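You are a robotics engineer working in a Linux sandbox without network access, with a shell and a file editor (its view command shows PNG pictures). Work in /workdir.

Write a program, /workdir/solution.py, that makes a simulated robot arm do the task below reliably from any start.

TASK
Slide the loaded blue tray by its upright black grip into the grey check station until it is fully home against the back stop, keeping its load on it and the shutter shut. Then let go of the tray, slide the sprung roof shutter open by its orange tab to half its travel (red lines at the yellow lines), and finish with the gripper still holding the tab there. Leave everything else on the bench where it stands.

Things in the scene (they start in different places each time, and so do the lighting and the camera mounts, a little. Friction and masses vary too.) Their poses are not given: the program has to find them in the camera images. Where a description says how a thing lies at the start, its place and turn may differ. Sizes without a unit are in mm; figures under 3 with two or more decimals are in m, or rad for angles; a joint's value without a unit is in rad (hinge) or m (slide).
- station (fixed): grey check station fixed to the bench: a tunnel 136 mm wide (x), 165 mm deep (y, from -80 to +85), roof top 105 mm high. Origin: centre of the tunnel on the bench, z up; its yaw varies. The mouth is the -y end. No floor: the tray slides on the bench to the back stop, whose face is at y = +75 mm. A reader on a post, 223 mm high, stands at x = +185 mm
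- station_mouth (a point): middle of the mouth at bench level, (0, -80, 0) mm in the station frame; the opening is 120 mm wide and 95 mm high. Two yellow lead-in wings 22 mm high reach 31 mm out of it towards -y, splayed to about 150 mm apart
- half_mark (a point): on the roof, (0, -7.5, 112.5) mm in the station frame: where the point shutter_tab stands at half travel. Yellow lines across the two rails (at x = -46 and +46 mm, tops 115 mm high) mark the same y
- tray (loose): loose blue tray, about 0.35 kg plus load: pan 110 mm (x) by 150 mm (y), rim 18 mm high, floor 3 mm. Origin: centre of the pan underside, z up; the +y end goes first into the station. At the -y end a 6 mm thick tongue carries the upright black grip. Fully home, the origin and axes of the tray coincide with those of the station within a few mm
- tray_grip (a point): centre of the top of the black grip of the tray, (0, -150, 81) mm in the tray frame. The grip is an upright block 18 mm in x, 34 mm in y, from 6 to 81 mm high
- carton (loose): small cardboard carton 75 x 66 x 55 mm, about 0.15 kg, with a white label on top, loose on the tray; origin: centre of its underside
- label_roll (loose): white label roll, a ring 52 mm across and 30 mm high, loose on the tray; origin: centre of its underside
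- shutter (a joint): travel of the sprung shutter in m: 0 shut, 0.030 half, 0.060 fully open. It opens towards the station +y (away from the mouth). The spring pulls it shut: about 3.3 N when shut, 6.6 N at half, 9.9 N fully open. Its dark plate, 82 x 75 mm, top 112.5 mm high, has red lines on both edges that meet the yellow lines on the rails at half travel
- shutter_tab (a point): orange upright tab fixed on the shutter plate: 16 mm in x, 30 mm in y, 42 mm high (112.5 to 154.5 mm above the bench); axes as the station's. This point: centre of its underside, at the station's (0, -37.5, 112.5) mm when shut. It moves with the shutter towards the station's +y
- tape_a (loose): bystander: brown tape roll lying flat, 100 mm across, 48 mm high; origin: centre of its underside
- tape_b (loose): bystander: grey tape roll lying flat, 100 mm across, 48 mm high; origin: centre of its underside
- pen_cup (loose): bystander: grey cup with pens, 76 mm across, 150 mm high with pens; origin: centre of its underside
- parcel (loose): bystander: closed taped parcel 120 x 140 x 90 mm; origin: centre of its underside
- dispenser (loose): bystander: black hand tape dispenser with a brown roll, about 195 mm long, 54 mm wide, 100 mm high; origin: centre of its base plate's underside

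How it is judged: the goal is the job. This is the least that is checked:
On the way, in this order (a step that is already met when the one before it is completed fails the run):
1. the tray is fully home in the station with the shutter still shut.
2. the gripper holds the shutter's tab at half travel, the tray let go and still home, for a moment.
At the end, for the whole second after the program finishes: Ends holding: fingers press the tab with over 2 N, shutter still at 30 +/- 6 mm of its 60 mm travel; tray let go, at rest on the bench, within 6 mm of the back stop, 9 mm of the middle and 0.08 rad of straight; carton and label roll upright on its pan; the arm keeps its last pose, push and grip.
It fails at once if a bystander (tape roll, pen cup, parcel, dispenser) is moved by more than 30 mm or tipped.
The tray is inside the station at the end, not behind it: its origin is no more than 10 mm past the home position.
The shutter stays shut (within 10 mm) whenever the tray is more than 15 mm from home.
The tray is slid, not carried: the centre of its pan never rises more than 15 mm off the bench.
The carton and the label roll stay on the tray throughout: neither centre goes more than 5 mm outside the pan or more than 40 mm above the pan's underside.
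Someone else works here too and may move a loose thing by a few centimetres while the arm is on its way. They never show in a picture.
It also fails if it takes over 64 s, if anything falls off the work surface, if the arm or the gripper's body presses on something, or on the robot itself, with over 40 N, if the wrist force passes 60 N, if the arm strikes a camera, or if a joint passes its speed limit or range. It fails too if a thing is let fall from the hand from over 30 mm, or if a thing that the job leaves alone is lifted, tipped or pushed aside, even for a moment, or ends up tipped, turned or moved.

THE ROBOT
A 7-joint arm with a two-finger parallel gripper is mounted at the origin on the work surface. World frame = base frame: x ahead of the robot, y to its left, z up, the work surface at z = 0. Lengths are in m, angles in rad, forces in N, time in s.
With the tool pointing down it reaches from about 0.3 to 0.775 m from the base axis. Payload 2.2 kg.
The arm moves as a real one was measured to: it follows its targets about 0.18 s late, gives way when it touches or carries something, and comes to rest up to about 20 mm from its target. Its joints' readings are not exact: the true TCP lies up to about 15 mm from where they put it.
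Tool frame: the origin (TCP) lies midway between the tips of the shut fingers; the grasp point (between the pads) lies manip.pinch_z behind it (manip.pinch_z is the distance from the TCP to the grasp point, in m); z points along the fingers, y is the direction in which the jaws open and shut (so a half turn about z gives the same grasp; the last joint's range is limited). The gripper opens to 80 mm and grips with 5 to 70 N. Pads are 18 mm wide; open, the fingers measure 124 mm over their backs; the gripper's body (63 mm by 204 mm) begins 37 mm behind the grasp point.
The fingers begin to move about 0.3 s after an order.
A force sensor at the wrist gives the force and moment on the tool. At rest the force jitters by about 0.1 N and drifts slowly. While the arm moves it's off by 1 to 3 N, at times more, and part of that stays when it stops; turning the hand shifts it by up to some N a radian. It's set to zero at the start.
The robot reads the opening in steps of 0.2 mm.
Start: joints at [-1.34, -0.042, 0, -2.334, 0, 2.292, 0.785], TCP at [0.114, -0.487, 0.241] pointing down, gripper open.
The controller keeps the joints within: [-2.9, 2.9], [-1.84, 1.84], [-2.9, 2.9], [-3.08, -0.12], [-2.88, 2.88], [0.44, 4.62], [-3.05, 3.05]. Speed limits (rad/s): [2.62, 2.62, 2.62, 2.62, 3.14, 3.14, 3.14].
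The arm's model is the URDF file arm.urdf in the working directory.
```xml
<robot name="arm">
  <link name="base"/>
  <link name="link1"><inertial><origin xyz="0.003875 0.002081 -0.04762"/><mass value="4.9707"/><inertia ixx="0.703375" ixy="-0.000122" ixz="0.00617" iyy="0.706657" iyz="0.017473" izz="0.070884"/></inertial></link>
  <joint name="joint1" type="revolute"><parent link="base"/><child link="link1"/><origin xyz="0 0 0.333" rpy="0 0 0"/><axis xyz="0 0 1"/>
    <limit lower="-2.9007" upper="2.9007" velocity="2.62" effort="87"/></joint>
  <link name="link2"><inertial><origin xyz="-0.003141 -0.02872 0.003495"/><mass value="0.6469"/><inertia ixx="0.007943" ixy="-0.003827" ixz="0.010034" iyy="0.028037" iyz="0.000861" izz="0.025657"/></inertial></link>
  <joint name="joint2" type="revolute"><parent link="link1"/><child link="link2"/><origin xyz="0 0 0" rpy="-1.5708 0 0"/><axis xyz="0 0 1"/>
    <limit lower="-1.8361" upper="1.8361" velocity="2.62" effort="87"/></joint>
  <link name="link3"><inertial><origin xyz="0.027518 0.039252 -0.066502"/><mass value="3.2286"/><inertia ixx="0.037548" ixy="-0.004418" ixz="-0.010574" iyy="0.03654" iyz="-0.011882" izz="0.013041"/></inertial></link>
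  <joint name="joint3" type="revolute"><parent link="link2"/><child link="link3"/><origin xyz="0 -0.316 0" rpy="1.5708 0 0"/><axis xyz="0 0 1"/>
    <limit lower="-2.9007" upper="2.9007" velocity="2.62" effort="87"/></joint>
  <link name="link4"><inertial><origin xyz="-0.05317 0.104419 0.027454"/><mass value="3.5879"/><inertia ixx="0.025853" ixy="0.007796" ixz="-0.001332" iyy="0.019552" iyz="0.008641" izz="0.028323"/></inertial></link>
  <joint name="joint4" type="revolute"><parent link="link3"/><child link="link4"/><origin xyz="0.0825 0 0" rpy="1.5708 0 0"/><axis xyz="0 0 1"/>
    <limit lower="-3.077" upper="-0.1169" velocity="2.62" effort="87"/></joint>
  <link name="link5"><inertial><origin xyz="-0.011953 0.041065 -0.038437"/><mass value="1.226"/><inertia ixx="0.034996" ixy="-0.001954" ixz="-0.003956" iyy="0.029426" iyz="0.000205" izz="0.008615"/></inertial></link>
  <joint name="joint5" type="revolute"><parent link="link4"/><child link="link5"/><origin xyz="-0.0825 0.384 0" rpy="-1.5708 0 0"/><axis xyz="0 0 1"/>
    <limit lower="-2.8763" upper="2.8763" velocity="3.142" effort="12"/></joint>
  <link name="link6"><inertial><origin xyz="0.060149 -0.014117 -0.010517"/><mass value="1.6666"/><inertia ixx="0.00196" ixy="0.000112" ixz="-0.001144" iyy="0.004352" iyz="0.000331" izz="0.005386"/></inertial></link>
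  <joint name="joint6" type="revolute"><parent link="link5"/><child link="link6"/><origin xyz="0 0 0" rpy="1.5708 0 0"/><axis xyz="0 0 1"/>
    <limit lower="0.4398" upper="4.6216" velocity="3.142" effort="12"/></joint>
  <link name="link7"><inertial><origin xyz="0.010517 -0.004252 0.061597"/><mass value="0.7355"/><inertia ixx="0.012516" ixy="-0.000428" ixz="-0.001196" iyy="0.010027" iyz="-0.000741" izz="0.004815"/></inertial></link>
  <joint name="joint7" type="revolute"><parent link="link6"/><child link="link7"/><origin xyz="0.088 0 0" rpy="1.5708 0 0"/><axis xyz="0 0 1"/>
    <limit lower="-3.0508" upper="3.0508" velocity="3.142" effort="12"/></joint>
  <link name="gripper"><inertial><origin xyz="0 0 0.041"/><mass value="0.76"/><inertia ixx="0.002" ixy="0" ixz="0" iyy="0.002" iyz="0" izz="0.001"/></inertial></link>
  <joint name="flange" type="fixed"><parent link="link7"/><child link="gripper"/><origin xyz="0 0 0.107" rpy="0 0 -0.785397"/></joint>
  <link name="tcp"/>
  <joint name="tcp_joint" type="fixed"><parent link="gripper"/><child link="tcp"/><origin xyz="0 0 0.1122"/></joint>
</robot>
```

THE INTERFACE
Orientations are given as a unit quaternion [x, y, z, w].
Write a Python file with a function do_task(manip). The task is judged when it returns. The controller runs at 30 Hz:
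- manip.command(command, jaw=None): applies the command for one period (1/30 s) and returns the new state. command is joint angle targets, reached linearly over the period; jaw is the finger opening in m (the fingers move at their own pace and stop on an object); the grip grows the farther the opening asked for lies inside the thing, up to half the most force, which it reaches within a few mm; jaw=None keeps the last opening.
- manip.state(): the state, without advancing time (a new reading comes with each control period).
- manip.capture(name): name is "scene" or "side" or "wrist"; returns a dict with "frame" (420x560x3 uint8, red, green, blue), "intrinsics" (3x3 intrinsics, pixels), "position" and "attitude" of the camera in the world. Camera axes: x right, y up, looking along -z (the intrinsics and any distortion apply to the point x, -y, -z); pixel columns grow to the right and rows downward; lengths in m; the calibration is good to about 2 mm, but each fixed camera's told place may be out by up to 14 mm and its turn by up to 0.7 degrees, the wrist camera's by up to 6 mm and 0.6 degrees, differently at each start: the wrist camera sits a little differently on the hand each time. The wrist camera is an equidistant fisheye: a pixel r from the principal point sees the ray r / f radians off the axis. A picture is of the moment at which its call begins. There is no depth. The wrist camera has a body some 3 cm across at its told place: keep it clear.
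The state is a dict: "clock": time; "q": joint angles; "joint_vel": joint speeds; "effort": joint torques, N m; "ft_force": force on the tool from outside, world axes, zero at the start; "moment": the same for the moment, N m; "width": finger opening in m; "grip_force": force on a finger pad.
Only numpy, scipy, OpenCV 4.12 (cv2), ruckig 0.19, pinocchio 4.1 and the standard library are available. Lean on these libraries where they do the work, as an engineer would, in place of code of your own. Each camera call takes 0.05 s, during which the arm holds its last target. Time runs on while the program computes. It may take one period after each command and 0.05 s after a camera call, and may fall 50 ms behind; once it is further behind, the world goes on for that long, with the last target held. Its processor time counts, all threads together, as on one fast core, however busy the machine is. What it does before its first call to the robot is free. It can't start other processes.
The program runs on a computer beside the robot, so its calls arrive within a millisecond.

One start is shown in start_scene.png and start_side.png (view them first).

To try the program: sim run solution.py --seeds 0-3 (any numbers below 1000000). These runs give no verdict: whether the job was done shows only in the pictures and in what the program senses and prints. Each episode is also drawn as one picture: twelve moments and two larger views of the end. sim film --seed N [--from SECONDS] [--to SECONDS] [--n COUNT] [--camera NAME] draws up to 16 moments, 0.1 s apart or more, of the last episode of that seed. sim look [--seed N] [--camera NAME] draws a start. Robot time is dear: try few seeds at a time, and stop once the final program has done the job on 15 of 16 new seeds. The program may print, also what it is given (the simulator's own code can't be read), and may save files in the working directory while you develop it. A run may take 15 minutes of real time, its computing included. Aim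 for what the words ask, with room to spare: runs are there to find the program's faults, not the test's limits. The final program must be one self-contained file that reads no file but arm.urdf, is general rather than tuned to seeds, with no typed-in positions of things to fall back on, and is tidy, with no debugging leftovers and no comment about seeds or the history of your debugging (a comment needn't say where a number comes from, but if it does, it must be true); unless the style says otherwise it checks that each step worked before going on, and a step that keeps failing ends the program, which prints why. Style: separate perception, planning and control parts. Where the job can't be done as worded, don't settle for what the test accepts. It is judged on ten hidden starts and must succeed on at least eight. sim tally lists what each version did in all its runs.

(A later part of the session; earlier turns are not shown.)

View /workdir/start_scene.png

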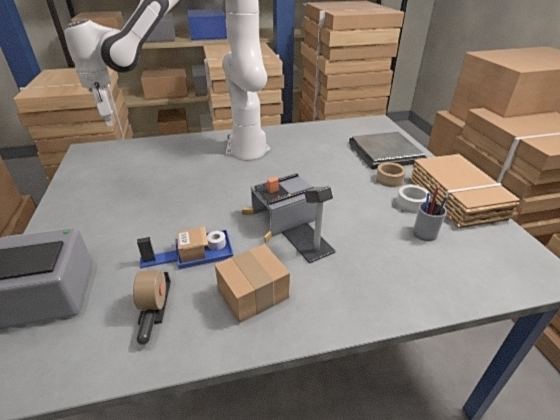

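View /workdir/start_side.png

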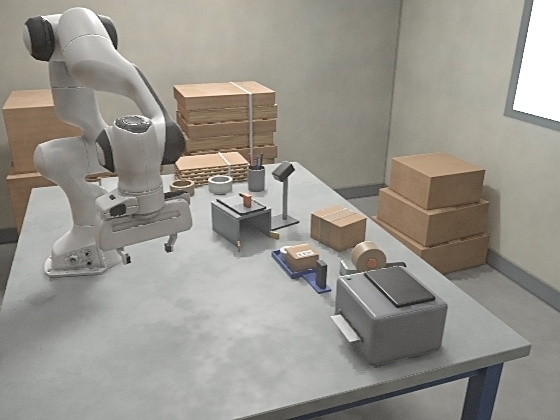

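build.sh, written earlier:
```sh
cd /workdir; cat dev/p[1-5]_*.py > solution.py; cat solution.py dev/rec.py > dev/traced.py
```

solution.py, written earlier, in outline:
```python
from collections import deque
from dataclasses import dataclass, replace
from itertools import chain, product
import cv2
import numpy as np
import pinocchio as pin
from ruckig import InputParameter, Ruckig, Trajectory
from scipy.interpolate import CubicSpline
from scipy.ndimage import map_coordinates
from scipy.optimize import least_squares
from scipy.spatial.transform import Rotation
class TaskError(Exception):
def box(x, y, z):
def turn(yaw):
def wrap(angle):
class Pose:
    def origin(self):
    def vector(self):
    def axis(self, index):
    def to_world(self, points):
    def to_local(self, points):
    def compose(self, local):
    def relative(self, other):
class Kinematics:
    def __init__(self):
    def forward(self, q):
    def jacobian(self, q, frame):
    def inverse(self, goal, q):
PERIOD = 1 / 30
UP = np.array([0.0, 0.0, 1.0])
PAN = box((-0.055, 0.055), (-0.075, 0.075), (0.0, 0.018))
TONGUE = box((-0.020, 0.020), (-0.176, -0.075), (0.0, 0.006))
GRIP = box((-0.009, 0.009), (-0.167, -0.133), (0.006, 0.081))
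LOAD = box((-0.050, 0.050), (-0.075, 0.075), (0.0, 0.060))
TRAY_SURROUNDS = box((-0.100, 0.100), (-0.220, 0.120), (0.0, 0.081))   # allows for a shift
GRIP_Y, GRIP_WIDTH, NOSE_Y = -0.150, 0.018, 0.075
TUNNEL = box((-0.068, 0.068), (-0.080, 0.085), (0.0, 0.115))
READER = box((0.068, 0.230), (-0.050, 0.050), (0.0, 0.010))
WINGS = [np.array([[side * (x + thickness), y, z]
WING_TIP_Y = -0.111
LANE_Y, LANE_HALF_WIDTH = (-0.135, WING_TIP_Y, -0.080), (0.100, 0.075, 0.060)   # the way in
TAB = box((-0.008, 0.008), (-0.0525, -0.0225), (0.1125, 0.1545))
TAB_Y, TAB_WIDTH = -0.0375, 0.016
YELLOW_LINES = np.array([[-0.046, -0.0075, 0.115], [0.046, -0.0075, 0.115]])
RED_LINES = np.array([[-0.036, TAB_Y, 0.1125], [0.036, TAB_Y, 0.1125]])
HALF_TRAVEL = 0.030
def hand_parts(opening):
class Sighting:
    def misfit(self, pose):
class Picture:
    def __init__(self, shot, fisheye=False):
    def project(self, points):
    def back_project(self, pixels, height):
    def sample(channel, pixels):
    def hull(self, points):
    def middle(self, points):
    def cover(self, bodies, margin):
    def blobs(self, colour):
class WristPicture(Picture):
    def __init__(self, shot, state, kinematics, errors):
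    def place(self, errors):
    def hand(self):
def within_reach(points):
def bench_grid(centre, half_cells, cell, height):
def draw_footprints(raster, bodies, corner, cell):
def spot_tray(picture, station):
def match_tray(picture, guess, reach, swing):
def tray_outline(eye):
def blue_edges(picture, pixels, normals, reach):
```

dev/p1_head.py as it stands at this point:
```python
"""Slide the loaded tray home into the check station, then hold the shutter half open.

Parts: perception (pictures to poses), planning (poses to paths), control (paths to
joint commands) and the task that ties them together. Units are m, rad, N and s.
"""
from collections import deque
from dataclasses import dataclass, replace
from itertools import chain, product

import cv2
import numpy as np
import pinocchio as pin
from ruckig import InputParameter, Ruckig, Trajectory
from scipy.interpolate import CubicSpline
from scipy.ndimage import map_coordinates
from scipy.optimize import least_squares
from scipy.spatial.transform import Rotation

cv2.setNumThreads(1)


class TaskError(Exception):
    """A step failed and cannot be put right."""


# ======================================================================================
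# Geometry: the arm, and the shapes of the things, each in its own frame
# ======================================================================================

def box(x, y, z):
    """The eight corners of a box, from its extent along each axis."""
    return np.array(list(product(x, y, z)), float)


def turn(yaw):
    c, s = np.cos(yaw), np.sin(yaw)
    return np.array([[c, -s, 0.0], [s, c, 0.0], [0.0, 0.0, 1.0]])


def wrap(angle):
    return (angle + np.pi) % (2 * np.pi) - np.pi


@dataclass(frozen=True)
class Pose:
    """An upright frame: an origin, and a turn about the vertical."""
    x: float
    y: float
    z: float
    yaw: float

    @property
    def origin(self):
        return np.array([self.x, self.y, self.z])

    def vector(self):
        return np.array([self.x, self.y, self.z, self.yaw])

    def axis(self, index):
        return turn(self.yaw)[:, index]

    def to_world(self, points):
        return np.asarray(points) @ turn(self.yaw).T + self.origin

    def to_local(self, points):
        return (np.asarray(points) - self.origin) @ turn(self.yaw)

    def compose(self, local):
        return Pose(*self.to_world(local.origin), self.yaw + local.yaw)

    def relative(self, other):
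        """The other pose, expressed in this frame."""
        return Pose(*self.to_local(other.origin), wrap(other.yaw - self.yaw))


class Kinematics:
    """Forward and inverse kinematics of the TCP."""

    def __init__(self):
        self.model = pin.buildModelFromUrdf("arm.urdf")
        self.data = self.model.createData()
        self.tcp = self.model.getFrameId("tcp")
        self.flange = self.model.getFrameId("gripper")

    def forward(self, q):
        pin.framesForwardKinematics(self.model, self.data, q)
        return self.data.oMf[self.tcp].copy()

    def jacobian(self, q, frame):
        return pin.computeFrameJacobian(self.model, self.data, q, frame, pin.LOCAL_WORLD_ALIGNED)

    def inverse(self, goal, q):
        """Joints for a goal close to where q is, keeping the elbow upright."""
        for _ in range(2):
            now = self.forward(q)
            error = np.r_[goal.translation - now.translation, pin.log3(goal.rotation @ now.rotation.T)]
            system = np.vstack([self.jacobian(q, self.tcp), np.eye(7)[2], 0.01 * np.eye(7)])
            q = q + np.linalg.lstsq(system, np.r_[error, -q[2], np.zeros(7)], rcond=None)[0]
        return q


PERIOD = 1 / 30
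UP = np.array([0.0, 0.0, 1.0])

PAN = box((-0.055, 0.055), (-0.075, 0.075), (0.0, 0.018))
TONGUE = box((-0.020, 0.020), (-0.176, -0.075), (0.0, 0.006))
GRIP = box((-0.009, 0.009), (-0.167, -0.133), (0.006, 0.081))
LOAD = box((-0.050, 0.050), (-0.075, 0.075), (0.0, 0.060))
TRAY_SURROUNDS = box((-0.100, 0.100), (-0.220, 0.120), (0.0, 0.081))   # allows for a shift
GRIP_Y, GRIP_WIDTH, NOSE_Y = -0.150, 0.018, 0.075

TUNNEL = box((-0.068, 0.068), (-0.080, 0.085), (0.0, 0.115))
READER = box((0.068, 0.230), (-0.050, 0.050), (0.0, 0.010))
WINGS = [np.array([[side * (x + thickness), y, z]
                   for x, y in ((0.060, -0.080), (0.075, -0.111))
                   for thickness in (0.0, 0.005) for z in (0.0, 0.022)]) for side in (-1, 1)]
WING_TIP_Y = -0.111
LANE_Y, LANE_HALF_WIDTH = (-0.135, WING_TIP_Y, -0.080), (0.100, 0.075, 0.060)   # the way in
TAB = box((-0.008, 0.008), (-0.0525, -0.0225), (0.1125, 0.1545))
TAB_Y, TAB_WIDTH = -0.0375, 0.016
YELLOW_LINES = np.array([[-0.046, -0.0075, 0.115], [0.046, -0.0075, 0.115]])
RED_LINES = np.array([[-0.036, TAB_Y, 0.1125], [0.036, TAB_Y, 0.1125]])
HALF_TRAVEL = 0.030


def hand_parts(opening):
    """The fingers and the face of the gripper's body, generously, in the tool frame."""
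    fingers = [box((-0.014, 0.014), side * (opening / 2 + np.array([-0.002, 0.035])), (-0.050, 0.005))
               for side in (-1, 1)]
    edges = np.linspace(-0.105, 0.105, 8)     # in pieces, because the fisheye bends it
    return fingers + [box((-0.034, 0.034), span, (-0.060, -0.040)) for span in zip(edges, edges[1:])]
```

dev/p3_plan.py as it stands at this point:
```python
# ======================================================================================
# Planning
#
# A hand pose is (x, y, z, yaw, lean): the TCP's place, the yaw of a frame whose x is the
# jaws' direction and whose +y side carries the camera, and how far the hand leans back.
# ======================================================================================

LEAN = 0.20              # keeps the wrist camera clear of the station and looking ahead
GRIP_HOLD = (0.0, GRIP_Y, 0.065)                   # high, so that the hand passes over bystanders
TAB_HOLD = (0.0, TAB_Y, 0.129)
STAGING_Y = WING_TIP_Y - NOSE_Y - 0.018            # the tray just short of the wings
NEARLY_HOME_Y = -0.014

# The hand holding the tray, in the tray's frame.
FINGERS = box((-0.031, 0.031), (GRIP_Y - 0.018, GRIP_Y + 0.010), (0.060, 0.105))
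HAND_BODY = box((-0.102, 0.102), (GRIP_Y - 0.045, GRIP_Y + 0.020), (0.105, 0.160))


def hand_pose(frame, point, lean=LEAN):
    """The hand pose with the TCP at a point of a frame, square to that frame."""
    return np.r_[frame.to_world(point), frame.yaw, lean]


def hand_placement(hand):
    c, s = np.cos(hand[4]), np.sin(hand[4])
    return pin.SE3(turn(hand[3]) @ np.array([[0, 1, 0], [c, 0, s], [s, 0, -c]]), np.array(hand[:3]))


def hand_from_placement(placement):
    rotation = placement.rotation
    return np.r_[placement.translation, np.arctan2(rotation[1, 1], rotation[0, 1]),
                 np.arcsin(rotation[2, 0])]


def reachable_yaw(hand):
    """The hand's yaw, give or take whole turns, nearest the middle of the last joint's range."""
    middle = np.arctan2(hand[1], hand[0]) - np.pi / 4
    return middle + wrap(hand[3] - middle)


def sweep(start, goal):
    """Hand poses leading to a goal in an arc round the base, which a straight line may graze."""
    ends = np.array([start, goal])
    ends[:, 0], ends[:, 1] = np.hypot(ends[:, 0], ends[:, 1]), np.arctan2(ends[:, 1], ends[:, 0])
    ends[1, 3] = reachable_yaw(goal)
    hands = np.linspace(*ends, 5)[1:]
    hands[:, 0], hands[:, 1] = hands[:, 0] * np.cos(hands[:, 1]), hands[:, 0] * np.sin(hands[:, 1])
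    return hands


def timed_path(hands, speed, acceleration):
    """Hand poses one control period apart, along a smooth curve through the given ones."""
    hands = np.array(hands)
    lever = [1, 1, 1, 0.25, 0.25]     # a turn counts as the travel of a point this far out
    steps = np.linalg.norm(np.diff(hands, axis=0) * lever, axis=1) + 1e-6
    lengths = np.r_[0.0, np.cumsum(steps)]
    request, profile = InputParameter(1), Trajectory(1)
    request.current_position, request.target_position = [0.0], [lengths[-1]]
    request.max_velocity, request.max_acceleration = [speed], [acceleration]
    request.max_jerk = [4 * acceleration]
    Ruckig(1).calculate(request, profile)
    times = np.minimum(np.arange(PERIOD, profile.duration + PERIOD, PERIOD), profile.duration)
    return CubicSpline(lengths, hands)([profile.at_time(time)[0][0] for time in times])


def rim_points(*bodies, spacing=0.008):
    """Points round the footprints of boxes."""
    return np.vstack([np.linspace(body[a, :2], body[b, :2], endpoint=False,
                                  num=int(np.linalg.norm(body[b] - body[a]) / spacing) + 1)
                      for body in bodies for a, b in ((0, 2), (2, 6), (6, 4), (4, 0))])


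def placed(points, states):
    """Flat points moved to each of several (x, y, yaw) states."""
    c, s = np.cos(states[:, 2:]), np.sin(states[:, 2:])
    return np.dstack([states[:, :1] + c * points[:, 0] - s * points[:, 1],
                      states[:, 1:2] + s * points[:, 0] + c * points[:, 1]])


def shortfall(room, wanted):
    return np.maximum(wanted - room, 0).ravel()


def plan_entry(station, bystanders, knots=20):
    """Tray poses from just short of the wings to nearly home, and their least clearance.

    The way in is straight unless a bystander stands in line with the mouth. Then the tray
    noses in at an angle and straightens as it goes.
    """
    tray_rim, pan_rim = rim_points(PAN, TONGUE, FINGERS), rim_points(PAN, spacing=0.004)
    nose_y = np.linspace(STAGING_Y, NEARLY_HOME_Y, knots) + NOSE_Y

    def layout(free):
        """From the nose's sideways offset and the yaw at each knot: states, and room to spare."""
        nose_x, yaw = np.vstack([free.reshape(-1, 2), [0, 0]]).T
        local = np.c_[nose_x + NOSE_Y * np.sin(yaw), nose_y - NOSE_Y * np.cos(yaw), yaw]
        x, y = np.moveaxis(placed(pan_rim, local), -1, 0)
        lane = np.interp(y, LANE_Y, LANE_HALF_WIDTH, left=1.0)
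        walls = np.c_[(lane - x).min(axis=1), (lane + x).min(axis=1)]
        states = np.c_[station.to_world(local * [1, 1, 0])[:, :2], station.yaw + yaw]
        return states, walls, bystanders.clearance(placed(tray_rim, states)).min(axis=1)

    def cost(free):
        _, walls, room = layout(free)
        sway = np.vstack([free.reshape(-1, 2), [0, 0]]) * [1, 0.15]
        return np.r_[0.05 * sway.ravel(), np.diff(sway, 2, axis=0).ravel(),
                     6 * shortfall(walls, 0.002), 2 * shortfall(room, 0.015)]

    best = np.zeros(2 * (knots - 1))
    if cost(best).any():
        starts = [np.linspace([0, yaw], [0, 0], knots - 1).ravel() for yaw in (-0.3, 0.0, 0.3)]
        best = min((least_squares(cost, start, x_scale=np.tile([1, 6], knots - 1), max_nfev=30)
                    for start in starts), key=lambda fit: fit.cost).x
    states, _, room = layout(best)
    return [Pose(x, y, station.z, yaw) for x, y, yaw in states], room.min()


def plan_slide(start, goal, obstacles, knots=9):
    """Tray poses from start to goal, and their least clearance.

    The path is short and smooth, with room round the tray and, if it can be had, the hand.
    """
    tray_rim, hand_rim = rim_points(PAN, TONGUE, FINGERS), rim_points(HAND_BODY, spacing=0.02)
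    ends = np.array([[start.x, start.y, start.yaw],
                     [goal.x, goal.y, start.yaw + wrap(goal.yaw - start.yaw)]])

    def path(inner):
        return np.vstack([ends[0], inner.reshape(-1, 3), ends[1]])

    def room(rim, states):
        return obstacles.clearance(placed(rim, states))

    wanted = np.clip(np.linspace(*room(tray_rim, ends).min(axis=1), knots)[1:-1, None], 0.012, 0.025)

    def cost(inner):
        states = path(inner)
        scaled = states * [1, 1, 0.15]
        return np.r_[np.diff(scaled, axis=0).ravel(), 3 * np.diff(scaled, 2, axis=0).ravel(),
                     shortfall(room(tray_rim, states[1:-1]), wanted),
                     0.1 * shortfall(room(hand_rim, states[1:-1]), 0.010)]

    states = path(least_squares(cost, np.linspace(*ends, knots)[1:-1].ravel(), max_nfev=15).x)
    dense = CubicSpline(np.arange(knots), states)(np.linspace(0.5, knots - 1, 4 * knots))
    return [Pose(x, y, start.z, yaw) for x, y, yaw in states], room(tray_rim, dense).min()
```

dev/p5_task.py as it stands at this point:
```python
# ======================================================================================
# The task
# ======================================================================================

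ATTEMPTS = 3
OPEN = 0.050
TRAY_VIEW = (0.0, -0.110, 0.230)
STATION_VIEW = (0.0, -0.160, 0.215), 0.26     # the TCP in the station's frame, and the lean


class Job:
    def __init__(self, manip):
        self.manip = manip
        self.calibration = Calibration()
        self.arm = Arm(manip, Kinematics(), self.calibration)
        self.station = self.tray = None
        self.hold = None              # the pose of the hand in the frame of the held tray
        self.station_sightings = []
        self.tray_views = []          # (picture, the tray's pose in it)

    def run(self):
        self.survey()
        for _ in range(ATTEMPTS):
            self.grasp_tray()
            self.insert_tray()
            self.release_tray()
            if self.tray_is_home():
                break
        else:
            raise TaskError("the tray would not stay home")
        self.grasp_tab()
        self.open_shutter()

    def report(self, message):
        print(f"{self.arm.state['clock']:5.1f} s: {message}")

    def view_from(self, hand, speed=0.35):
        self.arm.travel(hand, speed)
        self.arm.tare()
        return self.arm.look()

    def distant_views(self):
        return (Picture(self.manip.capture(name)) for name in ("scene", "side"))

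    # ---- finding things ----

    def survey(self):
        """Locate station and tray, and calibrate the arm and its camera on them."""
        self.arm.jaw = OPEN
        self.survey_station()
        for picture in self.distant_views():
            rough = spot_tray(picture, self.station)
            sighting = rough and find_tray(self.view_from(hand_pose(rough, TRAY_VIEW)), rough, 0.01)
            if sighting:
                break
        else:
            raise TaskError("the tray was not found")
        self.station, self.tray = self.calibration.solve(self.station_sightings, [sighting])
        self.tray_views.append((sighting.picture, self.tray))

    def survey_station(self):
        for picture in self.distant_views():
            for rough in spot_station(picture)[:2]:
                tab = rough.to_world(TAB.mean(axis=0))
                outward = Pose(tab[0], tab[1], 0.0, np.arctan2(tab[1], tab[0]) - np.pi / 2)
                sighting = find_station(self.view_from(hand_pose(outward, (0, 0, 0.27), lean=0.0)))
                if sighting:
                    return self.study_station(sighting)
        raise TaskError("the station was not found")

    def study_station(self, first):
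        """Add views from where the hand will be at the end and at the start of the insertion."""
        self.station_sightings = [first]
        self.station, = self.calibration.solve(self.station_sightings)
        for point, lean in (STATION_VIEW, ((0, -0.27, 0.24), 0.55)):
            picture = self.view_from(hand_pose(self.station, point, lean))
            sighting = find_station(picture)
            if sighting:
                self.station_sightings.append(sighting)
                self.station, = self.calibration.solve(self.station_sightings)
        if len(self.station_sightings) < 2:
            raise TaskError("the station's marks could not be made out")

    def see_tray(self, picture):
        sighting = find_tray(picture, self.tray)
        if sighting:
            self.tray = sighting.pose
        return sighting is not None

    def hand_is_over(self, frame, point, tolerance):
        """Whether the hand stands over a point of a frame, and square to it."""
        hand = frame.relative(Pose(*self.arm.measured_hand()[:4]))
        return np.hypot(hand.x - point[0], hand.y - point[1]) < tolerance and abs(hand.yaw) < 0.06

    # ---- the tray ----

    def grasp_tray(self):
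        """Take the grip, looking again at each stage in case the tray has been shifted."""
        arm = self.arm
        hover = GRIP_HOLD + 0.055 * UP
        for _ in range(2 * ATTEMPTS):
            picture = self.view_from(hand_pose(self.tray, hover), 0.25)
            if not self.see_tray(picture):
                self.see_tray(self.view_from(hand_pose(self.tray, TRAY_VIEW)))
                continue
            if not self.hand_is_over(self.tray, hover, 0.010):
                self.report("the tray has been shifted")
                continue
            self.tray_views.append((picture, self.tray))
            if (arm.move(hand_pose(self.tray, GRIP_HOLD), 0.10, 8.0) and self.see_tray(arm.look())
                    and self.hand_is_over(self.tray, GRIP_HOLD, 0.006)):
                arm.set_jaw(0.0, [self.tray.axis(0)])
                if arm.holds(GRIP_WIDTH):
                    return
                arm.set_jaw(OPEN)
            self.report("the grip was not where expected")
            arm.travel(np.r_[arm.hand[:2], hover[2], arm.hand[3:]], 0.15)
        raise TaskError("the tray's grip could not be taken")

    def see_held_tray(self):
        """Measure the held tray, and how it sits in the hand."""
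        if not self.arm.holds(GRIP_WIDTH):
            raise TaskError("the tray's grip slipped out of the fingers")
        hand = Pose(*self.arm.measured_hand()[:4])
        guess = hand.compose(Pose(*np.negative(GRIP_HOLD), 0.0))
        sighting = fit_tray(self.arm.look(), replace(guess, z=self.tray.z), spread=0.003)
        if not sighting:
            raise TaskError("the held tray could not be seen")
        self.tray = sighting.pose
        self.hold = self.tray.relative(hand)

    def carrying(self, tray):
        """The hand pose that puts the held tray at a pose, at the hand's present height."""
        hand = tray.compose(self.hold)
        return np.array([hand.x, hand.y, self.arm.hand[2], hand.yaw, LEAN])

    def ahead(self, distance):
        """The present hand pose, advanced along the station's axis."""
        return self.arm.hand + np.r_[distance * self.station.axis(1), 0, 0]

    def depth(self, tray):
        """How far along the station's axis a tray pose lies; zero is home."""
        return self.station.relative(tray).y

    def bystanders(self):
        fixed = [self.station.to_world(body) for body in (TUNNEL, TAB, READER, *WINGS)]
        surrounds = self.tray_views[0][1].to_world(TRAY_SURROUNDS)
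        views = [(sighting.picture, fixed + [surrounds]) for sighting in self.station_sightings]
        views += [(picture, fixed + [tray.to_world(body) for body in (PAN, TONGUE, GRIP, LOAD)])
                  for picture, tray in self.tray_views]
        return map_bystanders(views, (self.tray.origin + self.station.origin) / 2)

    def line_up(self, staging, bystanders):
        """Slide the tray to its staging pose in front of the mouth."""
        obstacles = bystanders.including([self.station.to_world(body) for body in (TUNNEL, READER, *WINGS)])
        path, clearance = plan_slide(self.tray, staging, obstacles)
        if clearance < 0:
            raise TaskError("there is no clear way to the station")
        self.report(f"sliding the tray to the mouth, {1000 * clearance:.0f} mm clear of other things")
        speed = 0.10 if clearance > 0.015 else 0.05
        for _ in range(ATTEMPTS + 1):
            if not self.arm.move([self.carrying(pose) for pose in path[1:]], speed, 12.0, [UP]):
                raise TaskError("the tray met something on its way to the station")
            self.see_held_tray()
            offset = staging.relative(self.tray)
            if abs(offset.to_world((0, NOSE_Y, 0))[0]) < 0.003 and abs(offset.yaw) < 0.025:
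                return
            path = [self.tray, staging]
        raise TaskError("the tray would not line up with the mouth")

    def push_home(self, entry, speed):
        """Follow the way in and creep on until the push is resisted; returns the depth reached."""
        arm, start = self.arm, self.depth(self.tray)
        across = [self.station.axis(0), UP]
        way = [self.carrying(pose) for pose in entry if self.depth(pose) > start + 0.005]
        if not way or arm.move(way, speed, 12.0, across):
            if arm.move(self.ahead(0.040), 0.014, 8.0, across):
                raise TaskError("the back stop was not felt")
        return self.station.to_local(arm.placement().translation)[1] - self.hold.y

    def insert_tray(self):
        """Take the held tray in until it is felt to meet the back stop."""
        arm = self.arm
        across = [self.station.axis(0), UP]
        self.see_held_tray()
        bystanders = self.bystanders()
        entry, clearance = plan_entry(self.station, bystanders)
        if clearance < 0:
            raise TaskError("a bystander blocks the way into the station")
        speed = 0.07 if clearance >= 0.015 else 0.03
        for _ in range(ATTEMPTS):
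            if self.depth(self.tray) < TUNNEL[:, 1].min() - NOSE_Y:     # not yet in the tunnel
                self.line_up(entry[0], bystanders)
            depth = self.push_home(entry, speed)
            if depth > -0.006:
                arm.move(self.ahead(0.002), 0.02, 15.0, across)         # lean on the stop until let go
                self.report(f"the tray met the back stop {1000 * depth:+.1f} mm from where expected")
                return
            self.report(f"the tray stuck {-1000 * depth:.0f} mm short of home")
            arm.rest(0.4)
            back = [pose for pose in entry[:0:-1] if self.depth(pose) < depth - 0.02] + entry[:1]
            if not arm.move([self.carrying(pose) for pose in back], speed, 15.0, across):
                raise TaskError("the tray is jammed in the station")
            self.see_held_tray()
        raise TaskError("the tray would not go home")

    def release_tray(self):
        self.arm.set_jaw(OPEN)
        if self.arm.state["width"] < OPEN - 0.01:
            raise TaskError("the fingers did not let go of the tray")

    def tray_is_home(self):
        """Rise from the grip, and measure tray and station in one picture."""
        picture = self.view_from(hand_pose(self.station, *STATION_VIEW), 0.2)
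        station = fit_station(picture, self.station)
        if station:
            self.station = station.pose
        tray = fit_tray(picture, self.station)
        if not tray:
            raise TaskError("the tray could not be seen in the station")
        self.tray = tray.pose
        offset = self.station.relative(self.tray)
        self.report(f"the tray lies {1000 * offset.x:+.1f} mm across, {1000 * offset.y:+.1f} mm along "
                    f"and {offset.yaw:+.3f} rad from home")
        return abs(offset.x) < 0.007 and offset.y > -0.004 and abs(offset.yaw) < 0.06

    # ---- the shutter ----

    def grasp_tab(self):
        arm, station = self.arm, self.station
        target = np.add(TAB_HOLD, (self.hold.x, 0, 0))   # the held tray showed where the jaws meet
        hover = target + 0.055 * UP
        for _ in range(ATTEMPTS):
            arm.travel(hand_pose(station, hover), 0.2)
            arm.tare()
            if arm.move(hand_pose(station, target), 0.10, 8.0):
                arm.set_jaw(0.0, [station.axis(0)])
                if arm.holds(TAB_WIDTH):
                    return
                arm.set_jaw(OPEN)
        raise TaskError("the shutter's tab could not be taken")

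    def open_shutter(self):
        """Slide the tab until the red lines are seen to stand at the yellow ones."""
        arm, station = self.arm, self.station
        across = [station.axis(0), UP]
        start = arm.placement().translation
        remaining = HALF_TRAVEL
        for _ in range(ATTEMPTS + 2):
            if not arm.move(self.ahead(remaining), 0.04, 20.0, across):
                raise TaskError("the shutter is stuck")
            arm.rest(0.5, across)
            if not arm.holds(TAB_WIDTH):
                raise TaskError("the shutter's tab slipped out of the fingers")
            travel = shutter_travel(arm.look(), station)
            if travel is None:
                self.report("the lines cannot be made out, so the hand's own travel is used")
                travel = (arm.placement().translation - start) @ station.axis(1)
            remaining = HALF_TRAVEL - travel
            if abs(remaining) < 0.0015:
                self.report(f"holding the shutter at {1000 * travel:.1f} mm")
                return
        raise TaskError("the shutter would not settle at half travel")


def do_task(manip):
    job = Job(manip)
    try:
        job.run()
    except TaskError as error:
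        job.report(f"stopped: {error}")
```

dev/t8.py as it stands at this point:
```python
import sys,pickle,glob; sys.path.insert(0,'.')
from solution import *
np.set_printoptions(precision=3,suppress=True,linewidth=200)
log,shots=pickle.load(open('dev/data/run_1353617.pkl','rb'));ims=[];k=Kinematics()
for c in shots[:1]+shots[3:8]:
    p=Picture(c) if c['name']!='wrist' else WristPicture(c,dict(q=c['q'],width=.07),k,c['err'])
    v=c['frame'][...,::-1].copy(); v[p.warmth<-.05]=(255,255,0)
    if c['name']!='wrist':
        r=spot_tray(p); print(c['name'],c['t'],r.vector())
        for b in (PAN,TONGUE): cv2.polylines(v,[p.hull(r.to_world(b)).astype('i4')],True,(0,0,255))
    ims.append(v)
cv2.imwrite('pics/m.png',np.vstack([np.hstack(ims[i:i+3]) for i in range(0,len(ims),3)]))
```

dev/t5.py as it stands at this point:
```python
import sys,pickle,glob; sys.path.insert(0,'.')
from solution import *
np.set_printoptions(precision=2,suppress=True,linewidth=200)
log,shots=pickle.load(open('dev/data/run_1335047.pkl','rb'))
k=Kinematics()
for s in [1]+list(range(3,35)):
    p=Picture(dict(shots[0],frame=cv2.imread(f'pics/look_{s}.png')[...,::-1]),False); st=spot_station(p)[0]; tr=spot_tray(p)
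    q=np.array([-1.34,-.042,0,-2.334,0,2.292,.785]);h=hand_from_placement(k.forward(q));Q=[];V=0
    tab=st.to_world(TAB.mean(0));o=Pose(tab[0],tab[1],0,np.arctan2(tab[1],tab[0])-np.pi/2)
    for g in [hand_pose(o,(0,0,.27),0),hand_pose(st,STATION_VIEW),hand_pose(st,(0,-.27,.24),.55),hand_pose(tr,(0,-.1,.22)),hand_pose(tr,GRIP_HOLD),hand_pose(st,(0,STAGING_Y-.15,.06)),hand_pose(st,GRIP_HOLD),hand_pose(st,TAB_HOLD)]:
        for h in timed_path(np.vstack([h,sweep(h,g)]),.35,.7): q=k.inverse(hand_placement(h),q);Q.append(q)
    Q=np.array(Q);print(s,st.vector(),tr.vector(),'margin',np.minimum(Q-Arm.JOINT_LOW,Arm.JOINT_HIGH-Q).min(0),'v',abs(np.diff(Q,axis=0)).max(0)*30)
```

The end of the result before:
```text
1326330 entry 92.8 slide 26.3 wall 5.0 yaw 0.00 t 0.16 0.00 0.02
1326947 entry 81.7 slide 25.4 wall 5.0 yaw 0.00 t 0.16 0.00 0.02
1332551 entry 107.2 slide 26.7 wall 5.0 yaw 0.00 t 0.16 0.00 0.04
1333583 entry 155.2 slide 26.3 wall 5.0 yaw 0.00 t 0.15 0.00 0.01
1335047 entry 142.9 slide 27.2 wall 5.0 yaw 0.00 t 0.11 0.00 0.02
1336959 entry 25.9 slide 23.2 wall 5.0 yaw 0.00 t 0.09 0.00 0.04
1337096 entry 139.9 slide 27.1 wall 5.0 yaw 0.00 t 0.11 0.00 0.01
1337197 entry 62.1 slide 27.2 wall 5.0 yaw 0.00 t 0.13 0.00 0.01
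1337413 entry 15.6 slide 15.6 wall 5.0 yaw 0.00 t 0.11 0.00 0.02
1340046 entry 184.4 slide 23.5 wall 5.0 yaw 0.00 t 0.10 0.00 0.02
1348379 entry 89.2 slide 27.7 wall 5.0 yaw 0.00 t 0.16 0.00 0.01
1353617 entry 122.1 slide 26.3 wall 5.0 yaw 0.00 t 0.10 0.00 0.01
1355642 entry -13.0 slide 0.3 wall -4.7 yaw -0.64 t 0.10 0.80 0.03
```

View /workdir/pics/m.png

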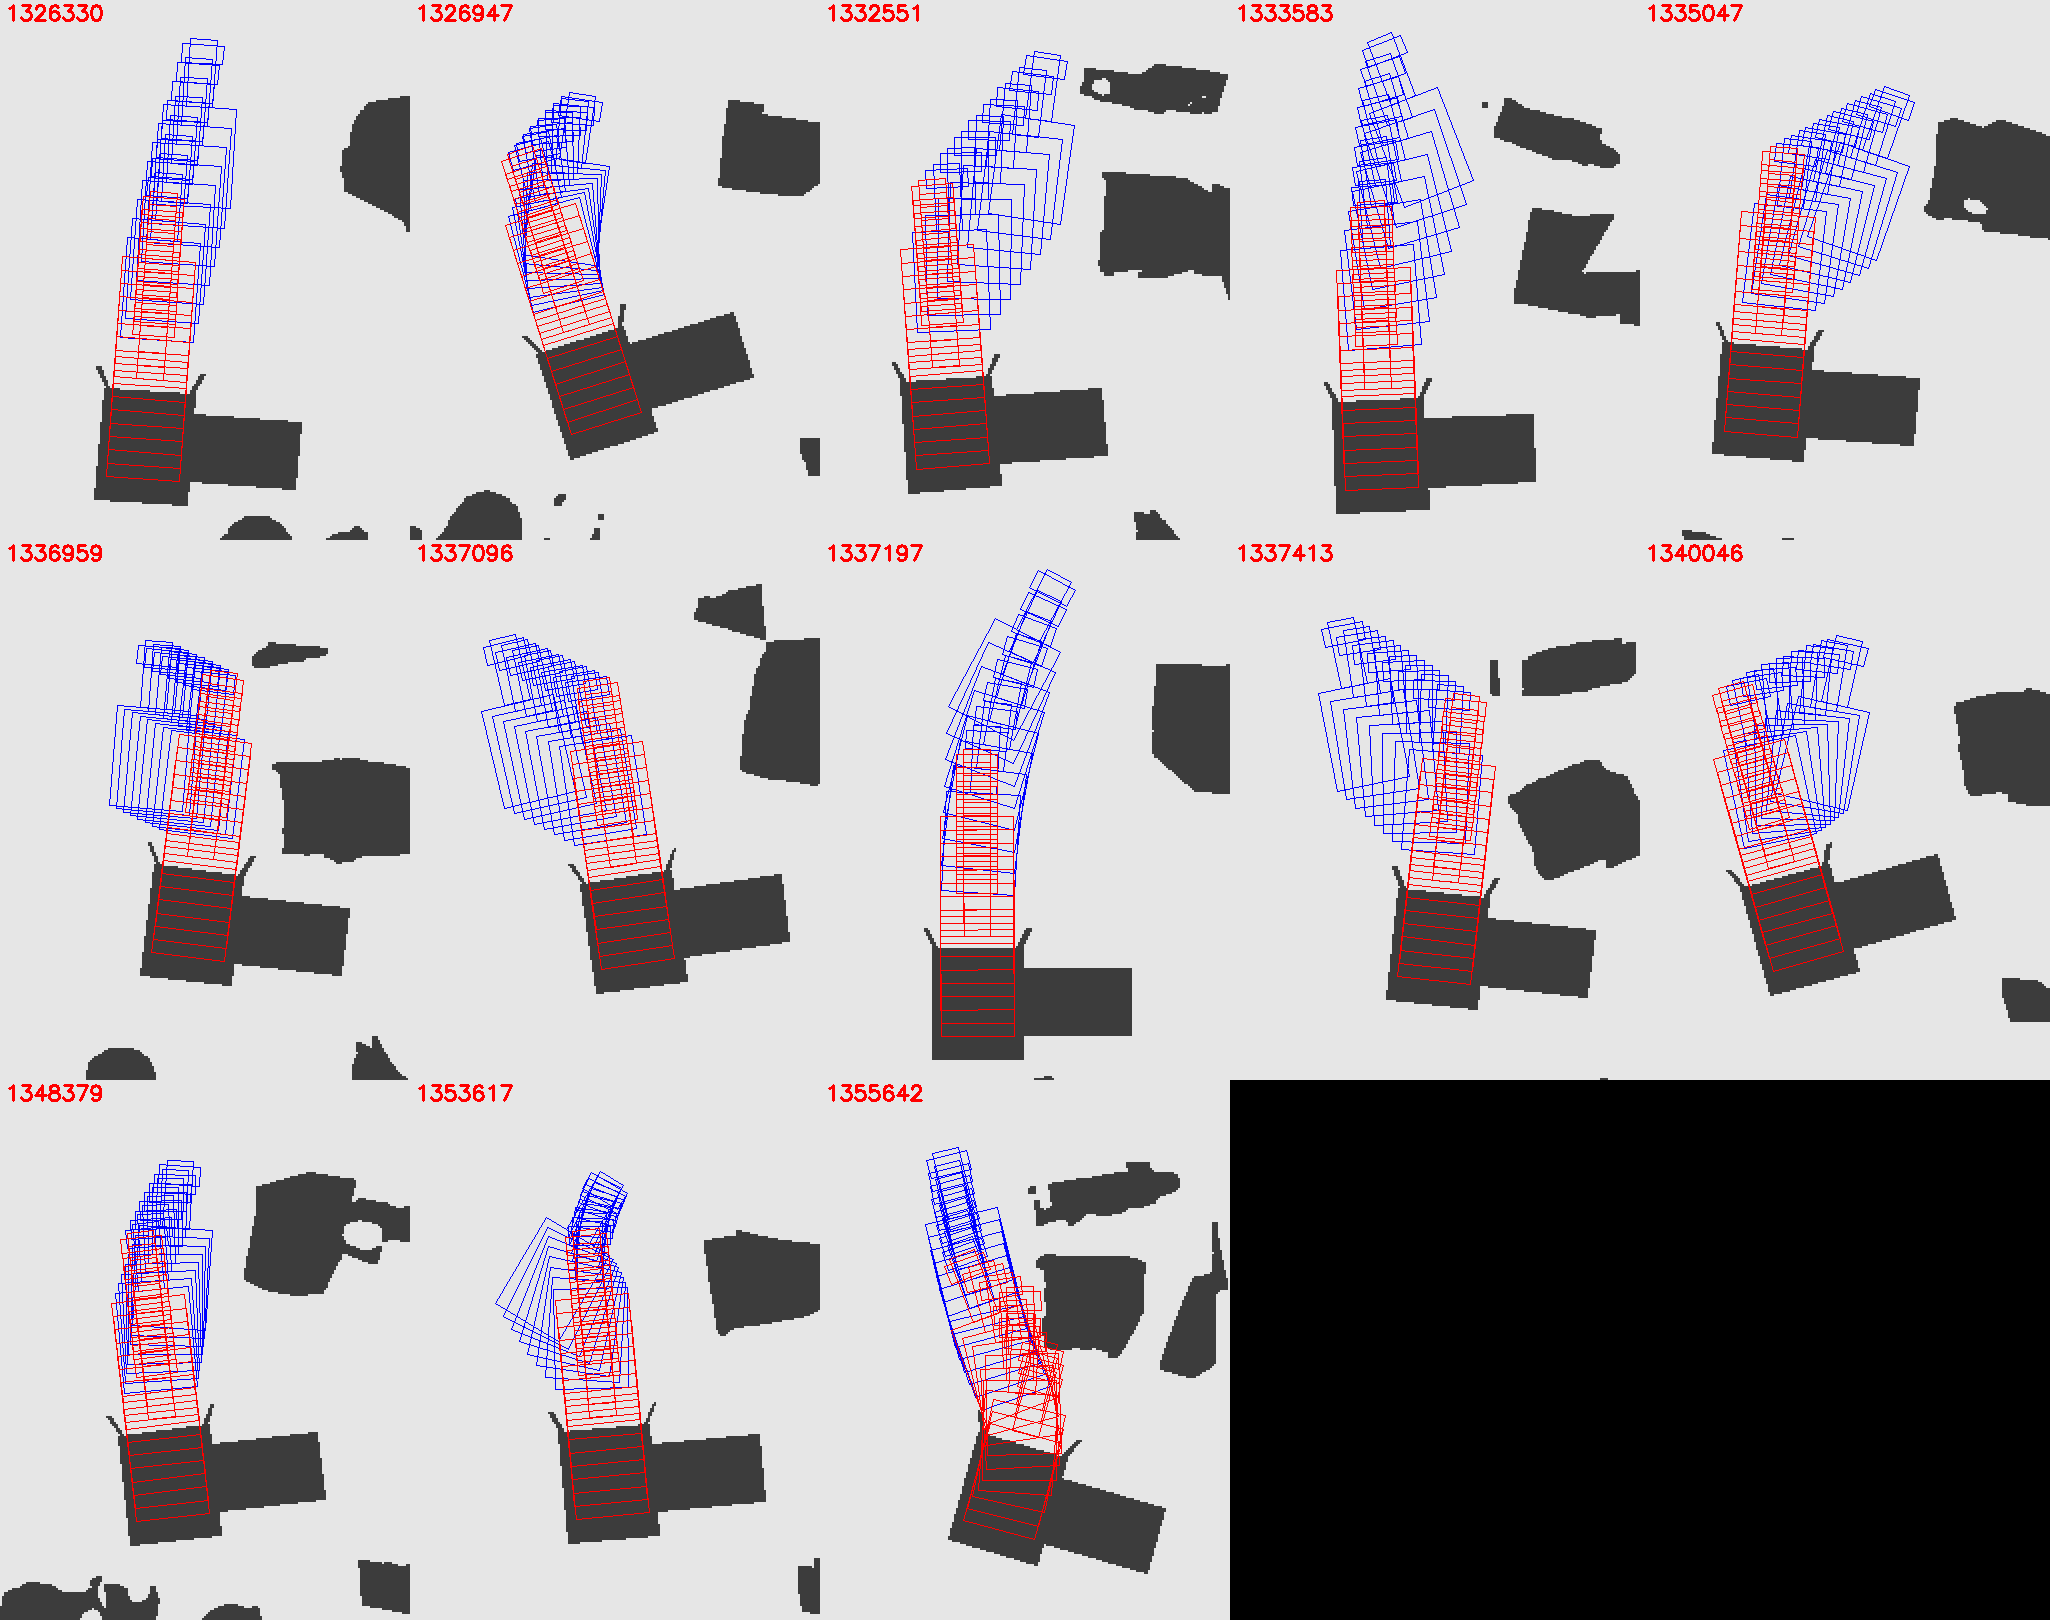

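```bash
cd /workdir; python3 - <<'E'
h=open('dev/p1_head.py').read().replace("(0.100, 0.075, 0.060)","(0.200, 0.075, 0.060)")
open('dev/p1_head.py','w').write(h)
p=open('dev/p3_plan.py').read().replace(", left=1.0)",")")
p=p.replace('''    states, _, room = layout(best)
''','''    states, walls, room = layout(best)
    if room.min() < 0 or walls.min() < -0.001:
        raise TaskError("a bystander blocks every way into the station")
''').replace('''    return [Pose(x, y, start.z, yaw) for x, y, yaw in states], room(tray_rim, dense).min()''','''    clearance = room(tray_rim, dense).min()
    if clearance < 0:
        raise TaskError("there is no clear way to the station")
    return [Pose(x, y, start.z, yaw) for x, y, yaw in states], clearance''')
open('dev/p3_plan.py','w').write(p)
t=open('dev/p5_task.py').read().replace('''        if clearance < 0:
            raise TaskError("there is no clear way to the station")
''','').replace('''        if clearance < 0:
            raise TaskError("a bystander blocks the way into the station")
''','')
open('dev/p5_task.py','w').write(t)
E
sh dev/build.sh
cat > dev/t13.py <<'E'
import sys,pickle,glob; sys.path.insert(0,'.')
from solution import *
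from scipy.optimize import minimize
shots=pickle.load(open('dev/data/run_1353617.pkl','rb'))[1]
B=box((-.06,.06),(-.07,.07),(0,.09));n=0
for s in [1]+list(range(3,83)):
    p=Picture(dict(shots[0],frame=cv2.imread(f'pics/look_{s}.png')[...,::-1])); st=spot_station(p)[0]
    m=(p.warmth>.06).astype('u1');m[:225]=0;m[:,:170]=0;m[:,340:]=0;m[370:]=0
    m=cv2.morphologyEx(m,cv2.MORPH_OPEN,np.ones((5,5)));d=cv2.distanceTransform(m,2,5);r,c=np.unravel_index(d.argmax(),d.shape);c0=p.back_project([c,r],.045)[0]
    M=m*2.-1
    def f(v):
        k=np.zeros(m.shape,'u1');cv2.fillConvexPoly(k,np.round(p.hull(Pose(v[0],v[1],0,v[2]).to_world(B))*16).astype('i4'),1,shift=4);return -M[k>0].sum()
    v=min((minimize(f,x0,method='Nelder-Mead',options=dict(initial_simplex=x0+np.vstack([np.zeros(3),np.diag([.015,.015,.2])]),maxfev=120)) for x0 in (np.r_[c0[:2],y] for y in (0,1.57))),key=lambda r:r.fun).x
    corner=st.origin-.54;b=BenchMap(np.zeros((361,361),'u1'),corner).including([Pose(v[0],v[1],0,v[2]).to_world(B)])
    try:
        e,c=plan_entry(st,b)
        if c<.02: print(s,'yaw %.2f clr %.0f'%(st.relative(e[0]).yaw,c*1e3))
    except TaskError: print(s,'blocked')
E
python3 dev/t13.py
```

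```text
1 yaw 0.00 clr 16
37 yaw -0.36 clr 3
41 yaw -0.05 clr 15
43 blocked
44 yaw -0.00 clr 15
45 yaw -0.01 clr 15
50 yaw -0.03 clr 15
53 yaw -0.33 clr 12
70 yaw 0.39 clr 15
82 blocked
```

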